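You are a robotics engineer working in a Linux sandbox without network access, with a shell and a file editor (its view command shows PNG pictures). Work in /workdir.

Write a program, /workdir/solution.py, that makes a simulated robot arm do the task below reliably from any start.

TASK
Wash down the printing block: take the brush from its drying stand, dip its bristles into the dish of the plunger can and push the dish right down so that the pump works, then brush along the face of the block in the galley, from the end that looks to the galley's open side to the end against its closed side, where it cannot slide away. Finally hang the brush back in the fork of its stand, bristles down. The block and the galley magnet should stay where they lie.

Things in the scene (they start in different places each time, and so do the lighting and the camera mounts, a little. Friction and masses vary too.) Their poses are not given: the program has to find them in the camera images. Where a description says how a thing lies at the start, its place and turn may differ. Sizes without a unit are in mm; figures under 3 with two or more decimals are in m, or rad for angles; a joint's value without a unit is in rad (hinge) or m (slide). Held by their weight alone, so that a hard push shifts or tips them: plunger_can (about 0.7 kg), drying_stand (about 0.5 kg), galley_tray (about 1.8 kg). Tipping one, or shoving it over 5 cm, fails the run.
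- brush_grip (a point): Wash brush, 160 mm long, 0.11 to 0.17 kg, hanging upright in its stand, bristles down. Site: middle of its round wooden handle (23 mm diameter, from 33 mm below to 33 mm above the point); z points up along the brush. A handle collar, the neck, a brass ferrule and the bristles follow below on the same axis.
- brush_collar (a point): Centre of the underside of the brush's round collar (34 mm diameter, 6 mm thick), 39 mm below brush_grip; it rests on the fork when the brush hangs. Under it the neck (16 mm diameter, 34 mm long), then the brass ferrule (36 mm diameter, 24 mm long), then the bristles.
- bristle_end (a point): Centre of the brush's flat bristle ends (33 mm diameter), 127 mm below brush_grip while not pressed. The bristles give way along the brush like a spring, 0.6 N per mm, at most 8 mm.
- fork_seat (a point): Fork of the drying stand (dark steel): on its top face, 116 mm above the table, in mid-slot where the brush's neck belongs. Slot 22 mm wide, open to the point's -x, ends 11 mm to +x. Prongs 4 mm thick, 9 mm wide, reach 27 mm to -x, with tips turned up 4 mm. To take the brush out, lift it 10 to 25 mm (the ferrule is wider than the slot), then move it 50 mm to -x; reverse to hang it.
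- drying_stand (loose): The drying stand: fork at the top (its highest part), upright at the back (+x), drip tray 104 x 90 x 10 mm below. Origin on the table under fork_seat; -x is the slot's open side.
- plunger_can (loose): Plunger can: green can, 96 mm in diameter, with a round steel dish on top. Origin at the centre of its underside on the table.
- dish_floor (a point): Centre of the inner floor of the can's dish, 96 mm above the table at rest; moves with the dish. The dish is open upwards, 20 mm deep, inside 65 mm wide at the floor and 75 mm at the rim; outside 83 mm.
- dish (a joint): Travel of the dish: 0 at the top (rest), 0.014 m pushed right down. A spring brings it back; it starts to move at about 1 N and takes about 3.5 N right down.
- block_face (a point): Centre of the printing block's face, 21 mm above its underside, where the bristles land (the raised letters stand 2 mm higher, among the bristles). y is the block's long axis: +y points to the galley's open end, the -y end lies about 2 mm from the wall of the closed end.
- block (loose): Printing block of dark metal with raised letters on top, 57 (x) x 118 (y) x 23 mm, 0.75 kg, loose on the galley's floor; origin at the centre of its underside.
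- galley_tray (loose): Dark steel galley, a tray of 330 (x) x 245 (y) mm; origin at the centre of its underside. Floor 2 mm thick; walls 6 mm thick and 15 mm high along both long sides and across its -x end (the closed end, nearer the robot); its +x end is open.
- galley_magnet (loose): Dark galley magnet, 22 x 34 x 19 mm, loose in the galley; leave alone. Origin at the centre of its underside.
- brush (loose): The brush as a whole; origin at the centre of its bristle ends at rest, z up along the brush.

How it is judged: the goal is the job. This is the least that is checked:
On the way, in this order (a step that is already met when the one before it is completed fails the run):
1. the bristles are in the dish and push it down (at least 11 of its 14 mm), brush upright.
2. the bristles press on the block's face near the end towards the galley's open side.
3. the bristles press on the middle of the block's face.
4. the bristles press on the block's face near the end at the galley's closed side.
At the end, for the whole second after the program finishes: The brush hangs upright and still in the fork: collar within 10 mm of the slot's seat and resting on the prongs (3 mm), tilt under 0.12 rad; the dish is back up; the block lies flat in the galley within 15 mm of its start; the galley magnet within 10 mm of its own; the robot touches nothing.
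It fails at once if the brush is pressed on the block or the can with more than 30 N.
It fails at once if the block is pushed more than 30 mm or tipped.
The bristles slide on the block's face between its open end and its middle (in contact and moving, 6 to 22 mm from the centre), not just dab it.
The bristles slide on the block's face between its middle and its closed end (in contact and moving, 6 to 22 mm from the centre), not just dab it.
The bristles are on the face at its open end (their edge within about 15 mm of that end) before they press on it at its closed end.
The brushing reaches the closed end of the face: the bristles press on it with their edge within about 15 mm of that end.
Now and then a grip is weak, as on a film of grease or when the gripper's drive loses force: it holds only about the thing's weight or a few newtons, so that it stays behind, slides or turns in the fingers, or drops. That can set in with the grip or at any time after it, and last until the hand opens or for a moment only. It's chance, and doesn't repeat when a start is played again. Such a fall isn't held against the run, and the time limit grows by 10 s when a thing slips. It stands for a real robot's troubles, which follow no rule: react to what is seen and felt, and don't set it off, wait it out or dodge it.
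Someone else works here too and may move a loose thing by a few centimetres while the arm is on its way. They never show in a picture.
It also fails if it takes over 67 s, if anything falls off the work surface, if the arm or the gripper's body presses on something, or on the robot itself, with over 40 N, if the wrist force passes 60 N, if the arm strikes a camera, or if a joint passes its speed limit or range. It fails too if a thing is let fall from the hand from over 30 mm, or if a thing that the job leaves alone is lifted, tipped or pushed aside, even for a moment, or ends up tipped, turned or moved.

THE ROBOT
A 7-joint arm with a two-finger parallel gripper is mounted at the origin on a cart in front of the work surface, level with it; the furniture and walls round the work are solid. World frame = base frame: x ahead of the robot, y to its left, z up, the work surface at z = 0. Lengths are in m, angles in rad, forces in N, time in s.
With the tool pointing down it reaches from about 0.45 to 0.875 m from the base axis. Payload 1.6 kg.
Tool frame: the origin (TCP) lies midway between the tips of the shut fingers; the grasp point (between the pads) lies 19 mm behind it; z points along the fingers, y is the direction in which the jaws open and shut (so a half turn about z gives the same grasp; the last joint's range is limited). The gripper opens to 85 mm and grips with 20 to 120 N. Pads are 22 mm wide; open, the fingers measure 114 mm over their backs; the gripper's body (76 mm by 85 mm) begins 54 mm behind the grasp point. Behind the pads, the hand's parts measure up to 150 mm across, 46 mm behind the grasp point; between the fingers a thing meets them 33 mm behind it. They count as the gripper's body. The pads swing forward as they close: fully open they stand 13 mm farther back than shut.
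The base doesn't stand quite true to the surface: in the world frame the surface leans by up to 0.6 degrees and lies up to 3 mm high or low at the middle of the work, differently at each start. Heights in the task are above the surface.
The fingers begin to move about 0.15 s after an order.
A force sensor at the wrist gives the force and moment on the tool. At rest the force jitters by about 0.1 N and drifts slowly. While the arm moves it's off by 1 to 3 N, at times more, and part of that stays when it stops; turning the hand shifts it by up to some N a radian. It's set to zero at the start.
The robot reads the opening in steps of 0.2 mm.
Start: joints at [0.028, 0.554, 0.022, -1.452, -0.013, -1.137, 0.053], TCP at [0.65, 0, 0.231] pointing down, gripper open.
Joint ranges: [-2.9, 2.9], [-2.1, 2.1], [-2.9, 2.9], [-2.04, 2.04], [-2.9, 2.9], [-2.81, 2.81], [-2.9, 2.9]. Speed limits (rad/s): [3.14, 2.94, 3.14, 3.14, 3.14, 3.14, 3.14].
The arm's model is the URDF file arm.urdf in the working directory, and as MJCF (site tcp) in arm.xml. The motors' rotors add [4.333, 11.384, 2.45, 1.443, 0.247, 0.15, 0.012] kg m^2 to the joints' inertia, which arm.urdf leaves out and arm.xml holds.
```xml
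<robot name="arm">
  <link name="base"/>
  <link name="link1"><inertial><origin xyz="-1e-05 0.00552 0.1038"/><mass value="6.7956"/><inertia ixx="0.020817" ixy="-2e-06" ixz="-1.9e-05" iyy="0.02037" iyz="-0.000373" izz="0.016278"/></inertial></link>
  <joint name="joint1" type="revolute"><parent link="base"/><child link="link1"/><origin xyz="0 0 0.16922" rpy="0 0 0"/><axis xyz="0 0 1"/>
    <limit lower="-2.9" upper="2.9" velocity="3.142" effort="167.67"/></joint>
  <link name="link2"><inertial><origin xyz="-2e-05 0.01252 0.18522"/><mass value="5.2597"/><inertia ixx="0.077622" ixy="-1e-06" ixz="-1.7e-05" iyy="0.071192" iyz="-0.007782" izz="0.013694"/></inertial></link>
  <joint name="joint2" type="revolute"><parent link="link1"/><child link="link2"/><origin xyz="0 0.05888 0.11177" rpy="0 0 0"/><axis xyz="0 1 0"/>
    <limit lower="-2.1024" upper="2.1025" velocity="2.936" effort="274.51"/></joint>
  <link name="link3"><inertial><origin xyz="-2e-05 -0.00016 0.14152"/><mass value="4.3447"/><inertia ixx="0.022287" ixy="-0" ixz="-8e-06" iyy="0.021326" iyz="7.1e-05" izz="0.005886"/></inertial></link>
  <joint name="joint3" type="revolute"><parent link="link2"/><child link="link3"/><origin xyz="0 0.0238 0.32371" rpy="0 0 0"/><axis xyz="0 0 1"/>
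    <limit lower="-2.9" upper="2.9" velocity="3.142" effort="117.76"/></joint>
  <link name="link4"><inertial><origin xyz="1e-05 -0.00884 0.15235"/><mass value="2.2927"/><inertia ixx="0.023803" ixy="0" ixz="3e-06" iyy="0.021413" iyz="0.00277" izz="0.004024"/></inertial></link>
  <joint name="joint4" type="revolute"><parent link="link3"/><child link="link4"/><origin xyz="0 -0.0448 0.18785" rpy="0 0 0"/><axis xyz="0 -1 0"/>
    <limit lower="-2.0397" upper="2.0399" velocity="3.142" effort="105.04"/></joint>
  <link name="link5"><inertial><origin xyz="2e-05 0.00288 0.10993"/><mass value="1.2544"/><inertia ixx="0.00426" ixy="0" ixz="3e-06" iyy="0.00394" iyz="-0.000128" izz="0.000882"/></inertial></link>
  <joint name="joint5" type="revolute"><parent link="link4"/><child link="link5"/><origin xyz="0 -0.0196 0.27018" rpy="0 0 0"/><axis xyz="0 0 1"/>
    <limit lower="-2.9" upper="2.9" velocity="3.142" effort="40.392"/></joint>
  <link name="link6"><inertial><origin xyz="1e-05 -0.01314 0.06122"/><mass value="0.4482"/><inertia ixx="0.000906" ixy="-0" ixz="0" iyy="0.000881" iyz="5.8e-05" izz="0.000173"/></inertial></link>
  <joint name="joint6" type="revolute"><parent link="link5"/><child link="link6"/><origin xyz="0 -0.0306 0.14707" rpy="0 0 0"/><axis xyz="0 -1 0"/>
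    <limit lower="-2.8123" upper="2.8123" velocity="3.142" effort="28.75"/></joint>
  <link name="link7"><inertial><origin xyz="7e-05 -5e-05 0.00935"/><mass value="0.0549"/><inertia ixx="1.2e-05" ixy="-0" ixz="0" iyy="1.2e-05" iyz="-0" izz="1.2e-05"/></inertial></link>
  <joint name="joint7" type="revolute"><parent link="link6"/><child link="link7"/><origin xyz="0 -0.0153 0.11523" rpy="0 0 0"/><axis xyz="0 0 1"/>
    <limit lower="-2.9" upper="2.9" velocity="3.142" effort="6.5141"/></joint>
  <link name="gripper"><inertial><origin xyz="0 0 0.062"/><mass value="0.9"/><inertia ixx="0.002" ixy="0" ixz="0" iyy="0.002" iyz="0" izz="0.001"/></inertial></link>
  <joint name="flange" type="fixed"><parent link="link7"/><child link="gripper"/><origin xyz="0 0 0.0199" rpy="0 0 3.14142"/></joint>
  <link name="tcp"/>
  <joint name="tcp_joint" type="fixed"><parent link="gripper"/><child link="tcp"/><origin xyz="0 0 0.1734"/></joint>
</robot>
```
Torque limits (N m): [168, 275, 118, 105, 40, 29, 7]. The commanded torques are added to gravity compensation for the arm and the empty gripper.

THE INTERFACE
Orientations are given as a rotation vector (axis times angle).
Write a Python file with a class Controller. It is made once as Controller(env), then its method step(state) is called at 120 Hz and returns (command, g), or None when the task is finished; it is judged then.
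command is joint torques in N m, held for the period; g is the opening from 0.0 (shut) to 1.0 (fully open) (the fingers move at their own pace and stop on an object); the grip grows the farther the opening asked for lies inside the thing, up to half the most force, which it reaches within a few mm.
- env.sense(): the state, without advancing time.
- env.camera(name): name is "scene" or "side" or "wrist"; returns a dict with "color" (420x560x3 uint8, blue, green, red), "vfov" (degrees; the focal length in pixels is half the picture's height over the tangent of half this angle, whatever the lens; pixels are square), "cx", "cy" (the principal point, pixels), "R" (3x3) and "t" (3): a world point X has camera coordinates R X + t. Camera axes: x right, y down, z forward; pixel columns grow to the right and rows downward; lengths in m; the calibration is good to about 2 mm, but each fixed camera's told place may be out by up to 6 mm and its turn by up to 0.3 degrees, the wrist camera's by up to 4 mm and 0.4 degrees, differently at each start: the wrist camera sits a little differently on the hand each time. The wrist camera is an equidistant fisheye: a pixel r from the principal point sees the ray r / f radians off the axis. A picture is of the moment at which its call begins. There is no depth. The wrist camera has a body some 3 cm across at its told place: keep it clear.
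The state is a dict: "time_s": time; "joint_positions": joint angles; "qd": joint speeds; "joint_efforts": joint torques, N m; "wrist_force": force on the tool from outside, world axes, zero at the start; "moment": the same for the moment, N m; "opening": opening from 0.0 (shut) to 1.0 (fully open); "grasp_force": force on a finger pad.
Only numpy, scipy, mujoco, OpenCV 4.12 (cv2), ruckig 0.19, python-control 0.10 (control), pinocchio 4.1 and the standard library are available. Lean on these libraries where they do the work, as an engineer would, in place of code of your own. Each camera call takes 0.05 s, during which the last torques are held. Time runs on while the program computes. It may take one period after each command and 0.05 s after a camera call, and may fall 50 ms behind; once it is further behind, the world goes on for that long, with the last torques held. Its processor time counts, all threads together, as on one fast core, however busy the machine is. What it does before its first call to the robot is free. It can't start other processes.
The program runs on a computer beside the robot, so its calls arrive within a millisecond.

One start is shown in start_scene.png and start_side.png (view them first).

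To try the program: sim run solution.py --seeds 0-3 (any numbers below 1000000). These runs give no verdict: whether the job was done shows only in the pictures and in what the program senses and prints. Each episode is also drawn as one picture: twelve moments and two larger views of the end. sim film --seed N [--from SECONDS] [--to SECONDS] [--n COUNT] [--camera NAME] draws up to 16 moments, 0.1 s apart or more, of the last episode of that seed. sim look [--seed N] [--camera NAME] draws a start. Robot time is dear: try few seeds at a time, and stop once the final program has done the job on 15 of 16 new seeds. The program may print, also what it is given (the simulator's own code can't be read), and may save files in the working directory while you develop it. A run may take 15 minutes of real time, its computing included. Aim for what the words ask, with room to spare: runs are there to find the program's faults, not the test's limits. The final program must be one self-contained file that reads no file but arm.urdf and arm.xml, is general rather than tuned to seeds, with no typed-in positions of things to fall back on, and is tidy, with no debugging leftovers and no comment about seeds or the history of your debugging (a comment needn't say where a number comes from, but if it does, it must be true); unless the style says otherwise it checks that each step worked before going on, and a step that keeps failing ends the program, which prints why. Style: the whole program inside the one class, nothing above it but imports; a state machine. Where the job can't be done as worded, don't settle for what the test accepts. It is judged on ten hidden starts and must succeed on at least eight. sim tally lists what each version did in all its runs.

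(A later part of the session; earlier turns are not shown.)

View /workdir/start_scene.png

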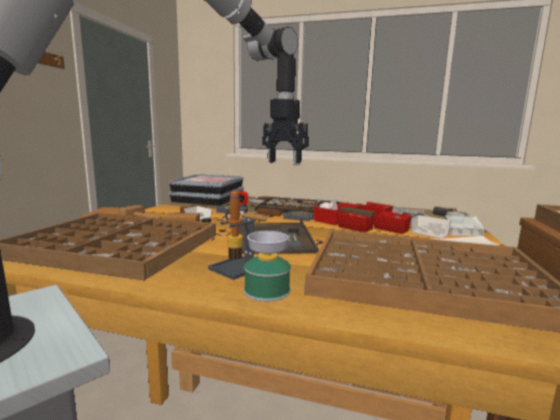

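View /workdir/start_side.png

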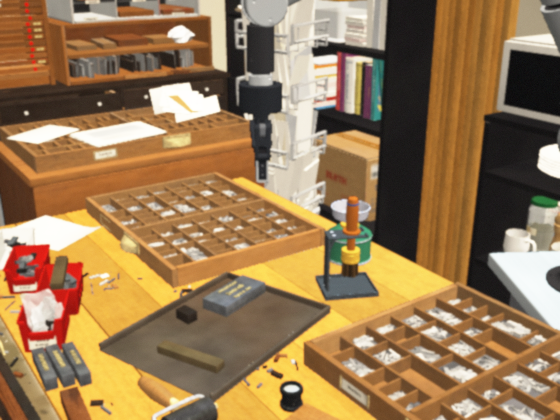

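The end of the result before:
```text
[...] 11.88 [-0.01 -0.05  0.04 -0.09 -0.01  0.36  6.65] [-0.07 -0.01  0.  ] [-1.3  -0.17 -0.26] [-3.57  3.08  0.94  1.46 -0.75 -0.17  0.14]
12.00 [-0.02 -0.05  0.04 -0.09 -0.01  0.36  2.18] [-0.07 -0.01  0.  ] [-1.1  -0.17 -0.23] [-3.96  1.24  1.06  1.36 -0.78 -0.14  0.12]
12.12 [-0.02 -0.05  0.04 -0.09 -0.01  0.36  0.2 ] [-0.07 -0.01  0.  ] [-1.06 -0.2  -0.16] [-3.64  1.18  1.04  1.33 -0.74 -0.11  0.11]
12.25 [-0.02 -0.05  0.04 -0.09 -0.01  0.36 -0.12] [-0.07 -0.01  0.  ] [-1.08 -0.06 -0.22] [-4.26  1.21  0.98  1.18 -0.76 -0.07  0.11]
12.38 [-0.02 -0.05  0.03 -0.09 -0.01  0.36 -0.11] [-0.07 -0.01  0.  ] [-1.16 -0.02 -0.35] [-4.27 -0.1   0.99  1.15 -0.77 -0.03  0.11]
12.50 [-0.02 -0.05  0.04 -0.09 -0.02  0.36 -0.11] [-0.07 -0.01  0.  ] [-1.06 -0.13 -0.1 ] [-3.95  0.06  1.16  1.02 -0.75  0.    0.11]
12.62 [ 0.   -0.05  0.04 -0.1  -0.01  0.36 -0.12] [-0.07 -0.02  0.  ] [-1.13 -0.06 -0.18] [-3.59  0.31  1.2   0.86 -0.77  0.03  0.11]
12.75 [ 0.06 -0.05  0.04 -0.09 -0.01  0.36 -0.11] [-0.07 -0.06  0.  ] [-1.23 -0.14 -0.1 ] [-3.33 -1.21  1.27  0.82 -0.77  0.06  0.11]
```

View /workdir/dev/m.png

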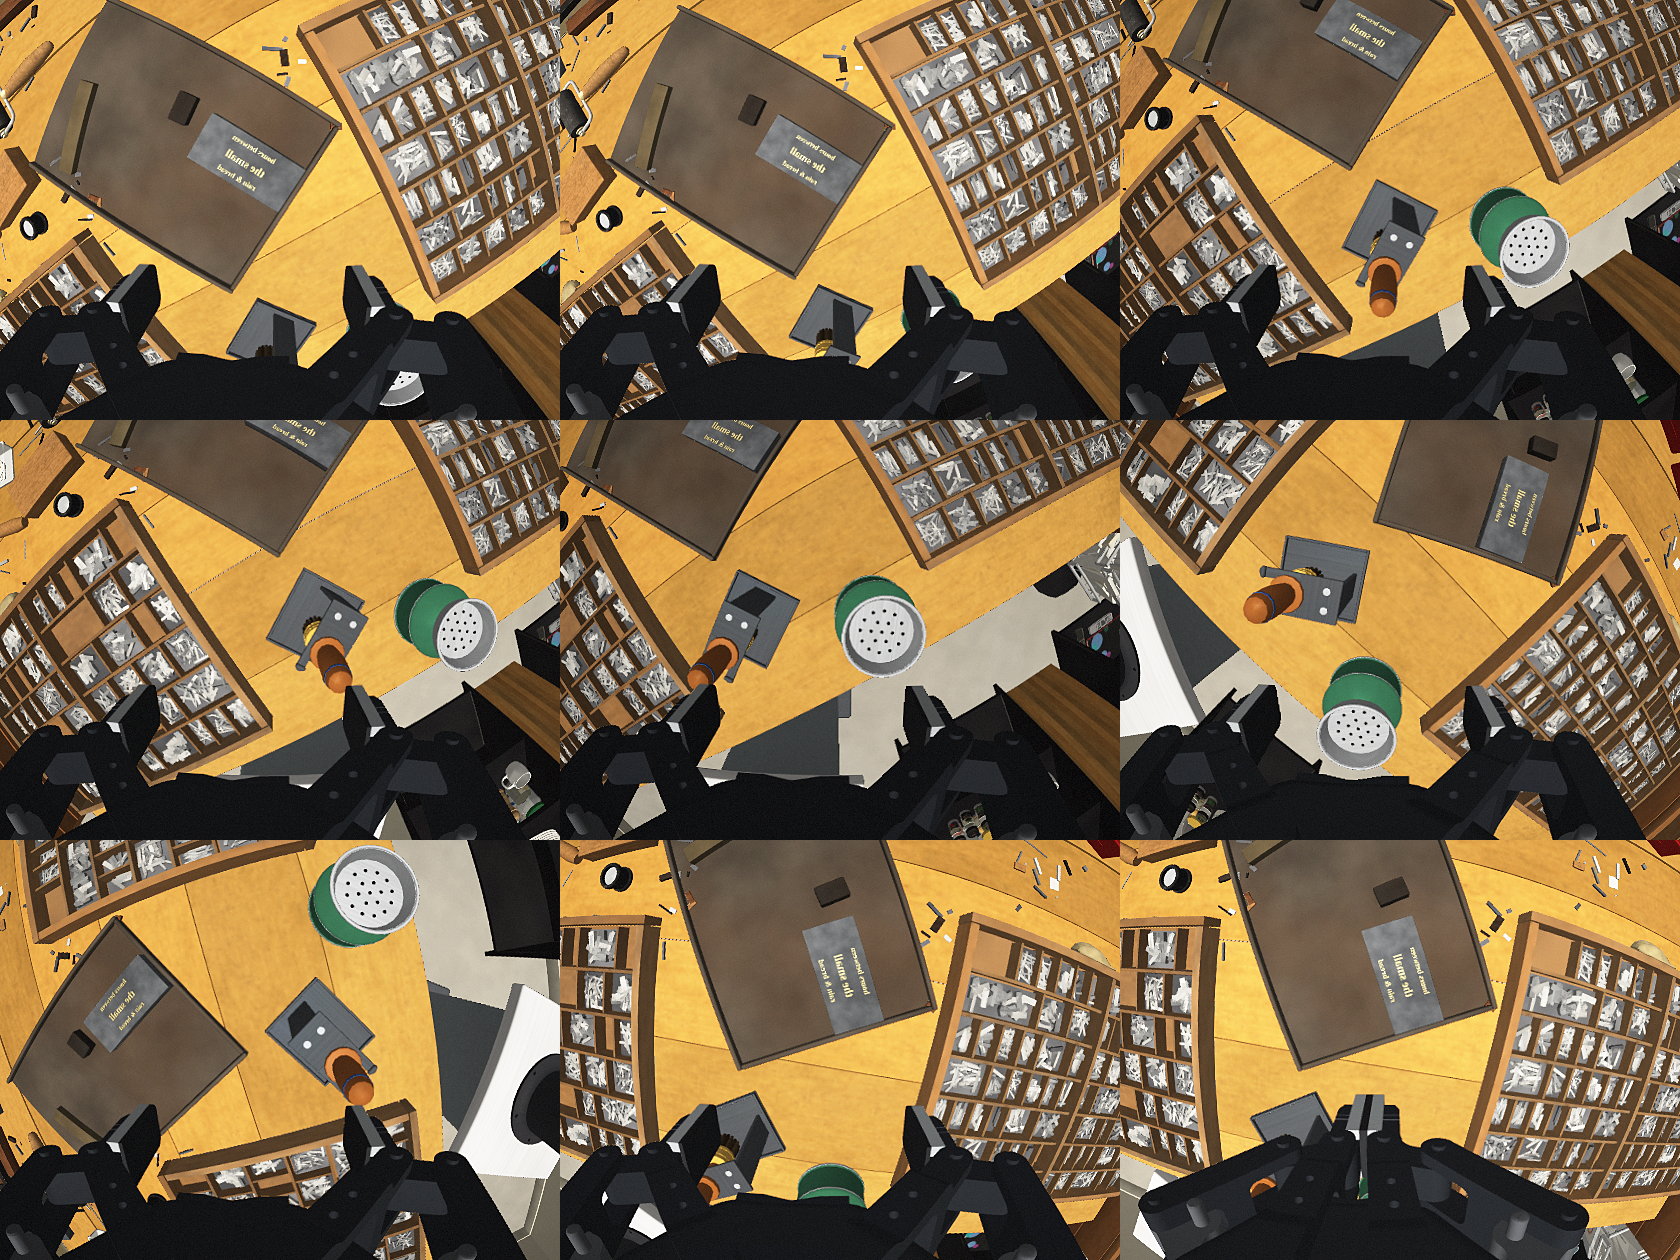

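```bash
cd /workdir && cat > dev/u.py <<'E'
import pickle,glob,sys,numpy as np,cv2
np.set_printoptions(precision=4,suppress=True,linewidth=200)
def proj(c,X):
    Y=X@c['R'].T+c['t']; f=210/np.tan(np.radians(c['vfov'])/2)
    if c['name']=='wrist':
        r=np.hypot(Y[...,0],Y[...,1])+1e-12; k=np.arctan2(r,Y[...,2])/r
    else: k=1/Y[...,2]
    return np.stack([c['cx']+f*k*Y[...,0],c['cy']+f*k*Y[...,1]],-1)
def ray(c,uv):
    f=210/np.tan(np.radians(c['vfov'])/2); a=(np.array(uv,float)-[c['cx'],c['cy']])/f
    if c['name']=='wrist':
        r=np.linalg.norm(a); d=np.r_[a/r*np.sin(r),np.cos(r)]
    else: d=np.r_[a,1]; d/=np.linalg.norm(d)
    return -c['R'].T@c['t'], c['R'].T@d
def tri(cs,uvs):
    A=np.zeros((3,3));b=np.zeros(3); rs=[ray(c,u) for c,u in zip(cs,uvs)]
    for o,d in rs: P=np.eye(3)-np.outer(d,d);A+=P;b+=P@o
    X=np.linalg.solve(A,b); return X
def plan(c,x,y,z,h=.08,s=.0004,yaw=0):
    g=np.arange(-h,h,s); U,V=np.meshgrid(g,-g); co,si=np.cos(yaw),np.sin(yaw)
    uv=proj(c,np.stack([x+co*U-si*V,y+si*U+co*V,z+0*U],-1)).astype('f4')
    return cv2.remap(c['color'],uv[...,0],uv[...,1],cv2.INTER_CUBIC)
def grid(I,n):
    I=list(I)
    while len(I)%n: I.append(0*I[0])
    cv2.imwrite('dev/m.png',np.vstack([np.hstack(I[i:i+n]) for i in range(0,len(I),n)]))
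E
cat > dev/v2.py <<'E'
from u import *
P,L=pickle.load(open(sorted(glob.glob('dev/d/a_*'))[0],'rb'))
cs=P[4:9]
A=[(274,237),(339,197),(176,205),(205,170),(321,190)]
B=[(288,245),(351,204),(163,197),(203,191),(308,204)]
def ref(c,p):
    g=c['color'][...,0].astype(float); x,y=p; w=np.clip(g[y-6:y+7,x-6:x+7]-150,0,None); Y,X=np.mgrid[y-6:y+7,x-6:x+7]; return (w*X).sum()/w.sum(),(w*Y).sum()/w.sum()
A=[ref(c,p) for c,p in zip(cs,A)];B=[ref(c,p) for c,p in zip(cs,B)]
for c,a,b in zip(cs,A,B):
    o,d=ray(c,a);pa=o+d*(.117-o[2])/d[2];o,d=ray(c,b);pb=o+d*(.117-o[2])/d[2]
    print((pa+pb)/2,np.linalg.norm(pa-pb),np.degrees(np.arctan2(*(pa-pb)[1::-1])))
A[2],B[2]=B[2],A[2]
a=tri(cs,A);b=tri(cs,B);print(a,b)
m=(a+b)/2; yaw=np.arctan2(*(a-b)[1::-1])-np.pi/2; print(yaw)
grid([plan(c,m[0],m[1],z,h=.1,s=.0005,yaw=yaw) for z in (.116,.01) for c in (cs[0],cs[1],cs[3],cs[4])]+[plan(c,m[0],m[1],z,h=.1,s=.0005,yaw=yaw) for z in (.122,) for c in (cs[2],)],4)
E
python dev/v2.py
```

View /workdir/dev/m.png

```text
[ 0.4534 -0.0179  0.117 ] 0.01729690708214877 62.72419312582295
[ 0.4542 -0.0184  0.117 ] 0.017221143815802677 62.41842238474532
[ 0.4541 -0.0137  0.117 ] 0.01348140788066001 -120.6023536467713
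[ 0.4565 -0.0212  0.117 ] 0.01736688881102803 62.573819934933745
[ 0.4563 -0.0138  0.117 ] 0.017180404257760046 -117.68345530572302
[ 0.4566 -0.0128  0.1148] [ 0.4607 -0.0219  0.1466]
0.4180935840469431
```

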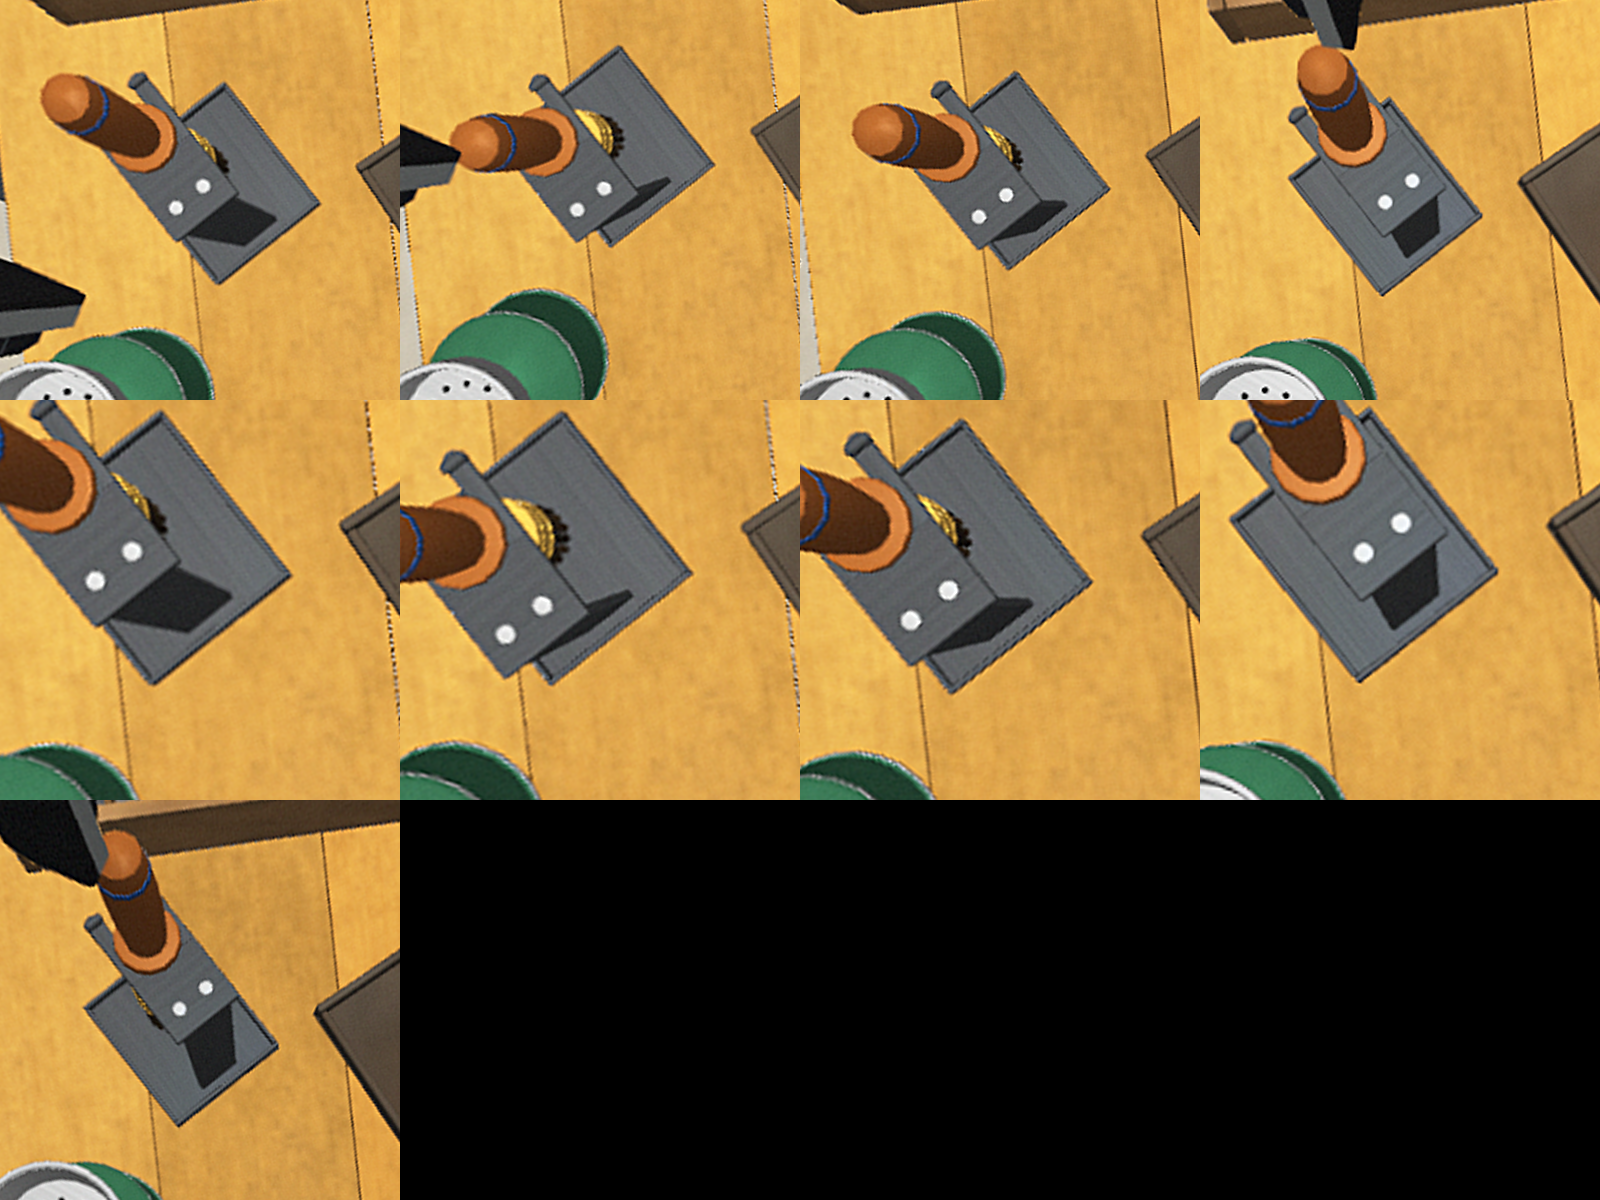

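```bash
cd /workdir && cat > dev/v3.py <<'E'
from u import *
from scipy.optimize import least_squares
from scipy.spatial.transform import Rotation as Rot
P,L=pickle.load(open(sorted(glob.glob('dev/d/a_*'))[0],'rb'))
cs=[P[i] for i in (4,5,7,8)]
A=[(274,237),(339,197),(205,170),(308,204)]
B=[(288,245),(351,204),(203,191),(321,190)]
def ref(c,p):
    g=c['color'][...,0].astype(float); x,y=p; w=np.clip(g[y-6:y+7,x-6:x+7]-150,0,None); Y,X=np.mgrid[y-6:y+7,x-6:x+7]; return (w*X).sum()/w.sum(),(w*Y).sum()/w.sum()
A=[ref(c,p) for c,p in zip(cs,A)];B=[ref(c,p) for c,p in zip(cs,B)]
A[3],B[3]=B[3],A[3]
def cor(c,x):
    c=dict(c); E=Rot.from_rotvec(x[3:6]).as_matrix(); c['R']=E@c['R']; c['t']=E@c['t']+x[:3]; return c
def res(x):
    r=[]
    for c,a,b in zip(cs,A,B):
        c=cor(c,x); r+=list((proj(c,x[6:9])-a)/.3)+list((proj(c,np.r_[x[9:11],x[8]])-b)/.3)
    return np.r_[r,x[:3]/.0025,x[3:6]/.004,(x[8]-.117)/.003]
s=least_squares(res,np.r_[np.zeros(6),.455,-.01,.117,.45,-.025]);x=s.x;print(x,s.fun,np.linalg.norm(x[6:8]-x[9:11]))
m=(x[6:8]+x[9:11])/2;d=x[6:8]-x[9:11];yaw=np.arctan2(d[1],d[0])-np.pi/2;print(m,yaw)
cs=[cor(c,x) for c in cs];z=x[8]-.001
def G(I,s):
    n=I.shape[0];
    for k in range(-20,21):
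        p=int(n/2+k*.01/s); cv2.line(I,(p,0),(p,6),(0,0,255)); cv2.line(I,(0,p),(6,p),(0,0,255))
    return I
I=[G(plan(c,*m,z+dz,h=.1,s=.0005,yaw=yaw),.0005) for dz in (0,.006,-.106) for c in cs]
I+=[G(plan(cor(P[i],x),.425,-.145,z-.02,h=.05,s=.00025),.00025) for i in (5,6,8)]+[G(plan(cor(P[9],x),.66,-.02,z-.093,h=.1,s=.0005),.0005)]
grid(I,4)
E
python dev/v3.py
cat > dev/ik.py <<'E'
import numpy as np,mujoco
from scipy.spatial.transform import Rotation as Rot
np.set_printoptions(precision=2,suppress=True,linewidth=200)
m=mujoco.MjModel.from_xml_path('arm.xml');d=mujoco.MjData(m)
def ik(p,R):
    q=np.array([0.028, 0.554, 0.022, -1.452, -0.013, -1.137, 0.053])
    for i in range(60):
        d.qpos[:]=q;mujoco.mj_kinematics(m,d);mujoco.mj_comPos(m,d);J=np.zeros((7,7));mujoco.mj_jacSite(m,d,J[:3],J[3:6],0);J[6,2]=1
        e=np.r_[p-d.site_xpos[0],Rot.from_matrix(R@d.site_xmat[0].reshape(3,3).T).as_rotvec(),-q[2]]
        dq=np.linalg.solve(J.T@J+1e-4*np.eye(7),J.T@e);q+=dq*min(1,.3/abs(dq).max())
    return q,np.linalg.norm(e)
for t in (0,20,25,30,45):
  for r,z,az in [(.32,.16,0),(.35,.16,0),(.35,.16,35),(.38,.16,0),(.42,.145,0),(.7,.135,-40),(.76,.135,-40),(.76,.135,140)]:
    R=Rot.from_euler('ZY',[az,t],degrees=True).as_matrix()@np.diag([1,-1,-1]);q,e=ik(np.array([r,0,z+.019])+.019*R[:,2],R);print(t,r,az,q,'%.3f'%e)
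E
python dev/ik.py
```

View /workdir/dev/m.png

```text
[ 0.0001  0.0026 -0.0005 -0.0034  0.0011 -0.0031  0.4595 -0.0139  0.1186  0.4565 -0.0207] [ 14.5835   7.6203 -14.4494  -7.9067  13.7244   8.7151 -14.0043  -8.1007  -3.6991  17.5689   3.9658 -18.1547 -32.1617  34.1478  31.9328 -34.1138   0.0275   1.025   -0.1804  -0.8595   0.2719  -0.7654
   0.5352] 0.007454498058234526
[ 0.458  -0.0173] -0.42141751914425596
0 0.32 0 [ 0.09  0.1  -0.   -2.35  0.   -0.69  0.09] 0.000
0 0.35 0 [ 0.08  0.15  0.   -2.28 -0.   -0.7   0.08] 0.000
0 0.35 35 [ 0.08  0.15 -0.   -2.28 -0.   -0.7  -0.53] 0.000
0 0.38 0 [ 0.07  0.2   0.   -2.22 -0.   -0.72  0.07] 0.000
0 0.42 0 [ 0.07  0.29 -0.   -2.14  0.   -0.71  0.07] 0.000
0 0.7 -40 [ 0.04  0.73 -0.   -1.38  0.   -1.02  0.74] 0.000
0 0.76 -40 [ 0.04  0.84 -0.   -1.17 -0.   -1.13  0.73] 0.000
0 0.76 140 [ 0.04  0.84 -0.   -1.17 -0.   -1.13 -2.41] 0.000
20 0.32 0 [ 0.07  0.3  -0.   -2.14  0.03 -1.05  0.05] 0.000
20 0.35 0 [ 0.06  0.34 -0.   -2.07  0.02 -1.08  0.05] 0.000
20 0.35 35 [ 0.19  0.32  0.   -2.13 -0.16 -1.02 -0.31] 0.000
20 0.38 0 [ 0.06  0.39  0.   -2.    0.02 -1.11  0.04] 0.000
20 0.42 0 [ 0.05  0.47 -0.   -1.91  0.02 -1.11  0.04] 0.000
20 0.7 -40 [-0.05  0.89 -0.   -1.09  0.21 -1.45  0.59] 0.000
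20 0.76 -40 [-0.04  1.03  0.   -0.81  0.21 -1.58  0.63] 0.000
20 0.76 140 [ 0.13  0.73 -0.   -1.48 -0.39 -0.73 -2.05] 0.000
25 0.32 0 [ 0.06  0.35 -0.   -2.1   0.03 -1.13  0.04] 0.000
25 0.35 0 [ 0.06  0.39  0.   -2.02  0.03 -1.16  0.04] 0.000
25 0.35 35 [ 0.21  0.37 -0.   -2.09 -0.18 -1.1  -0.28] 0.000
25 0.38 0 [ 0.05  0.43 -0.   -1.95  0.02 -1.19  0.04] 0.000
25 0.42 0 [ 0.05  0.51 -0.   -1.86  0.02 -1.21  0.04] 0.000
25 0.7 -40 [-0.07  0.94 -0.   -1.01  0.25 -1.55  0.58] 0.000
25 0.76 -40 [-0.06  1.09 -0.   -0.71  0.26 -1.7   0.63] 0.000
25 0.76 140 [ 0.15  0.72 -0.   -1.55 -0.55 -0.65 -1.89] 0.000
30 0.32 0 [ 0.06  0.4  -0.   -2.05  0.03 -1.21  0.04] 0.000
30 0.35 0 [ 0.06  0.44  0.   -1.98  0.03 -1.25  0.04] 0.000
30 0.35 35 [ 0.23  0.42 -0.   -2.05 -0.2  -1.18 -0.25] 0.000
30 0.38 0 [ 0.05  0.48 -0.   -1.9   0.03 -1.28  0.04] 0.000
30 0.42 0 [ 0.05  0.56 -0.   -1.8   0.03 -1.3   0.04] 0.000
30 0.7 -40 [-0.08  0.99  0.   -0.93  0.29 -1.66  0.58] 0.000
30 0.76 -40 [-0.08  1.15  0.   -0.59  0.31 -1.83  0.63] 0.000
30 0.76 140 [ 0.17  0.71  0.   -1.63 -0.76 -0.59 -1.68] 0.000
45 0.32 0 [ 0.05  0.56  0.   -1.93  0.04 -1.44  0.03] 0.000
45 0.35 0 [ 0.05  0.6  -0.   -1.85  0.04 -1.48  0.03] 0.000
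45 0.35 35 [ 0.27  0.56  0.   -1.94 -0.24 -1.4  -0.2 ] 0.000
45 0.38 0 [ 0.05  0.64  0.   -1.77  0.03 -1.53  0.03] 0.000
45 0.42 0 [ 0.04  0.71  0.   -1.66  0.03 -1.56  0.03] 0.000
45 0.7 -40 [-0.13  1.16 -0.   -0.68  0.43 -1.97  0.6 ] 0.000
45 0.76 -40 [-0.12  1.47  0.    0.01  0.55 -2.3   0.82] 0.000
45 0.76 140 [ 0.19  0.71  0.   -1.8  -1.46 -0.59 -0.98] 0.000
```

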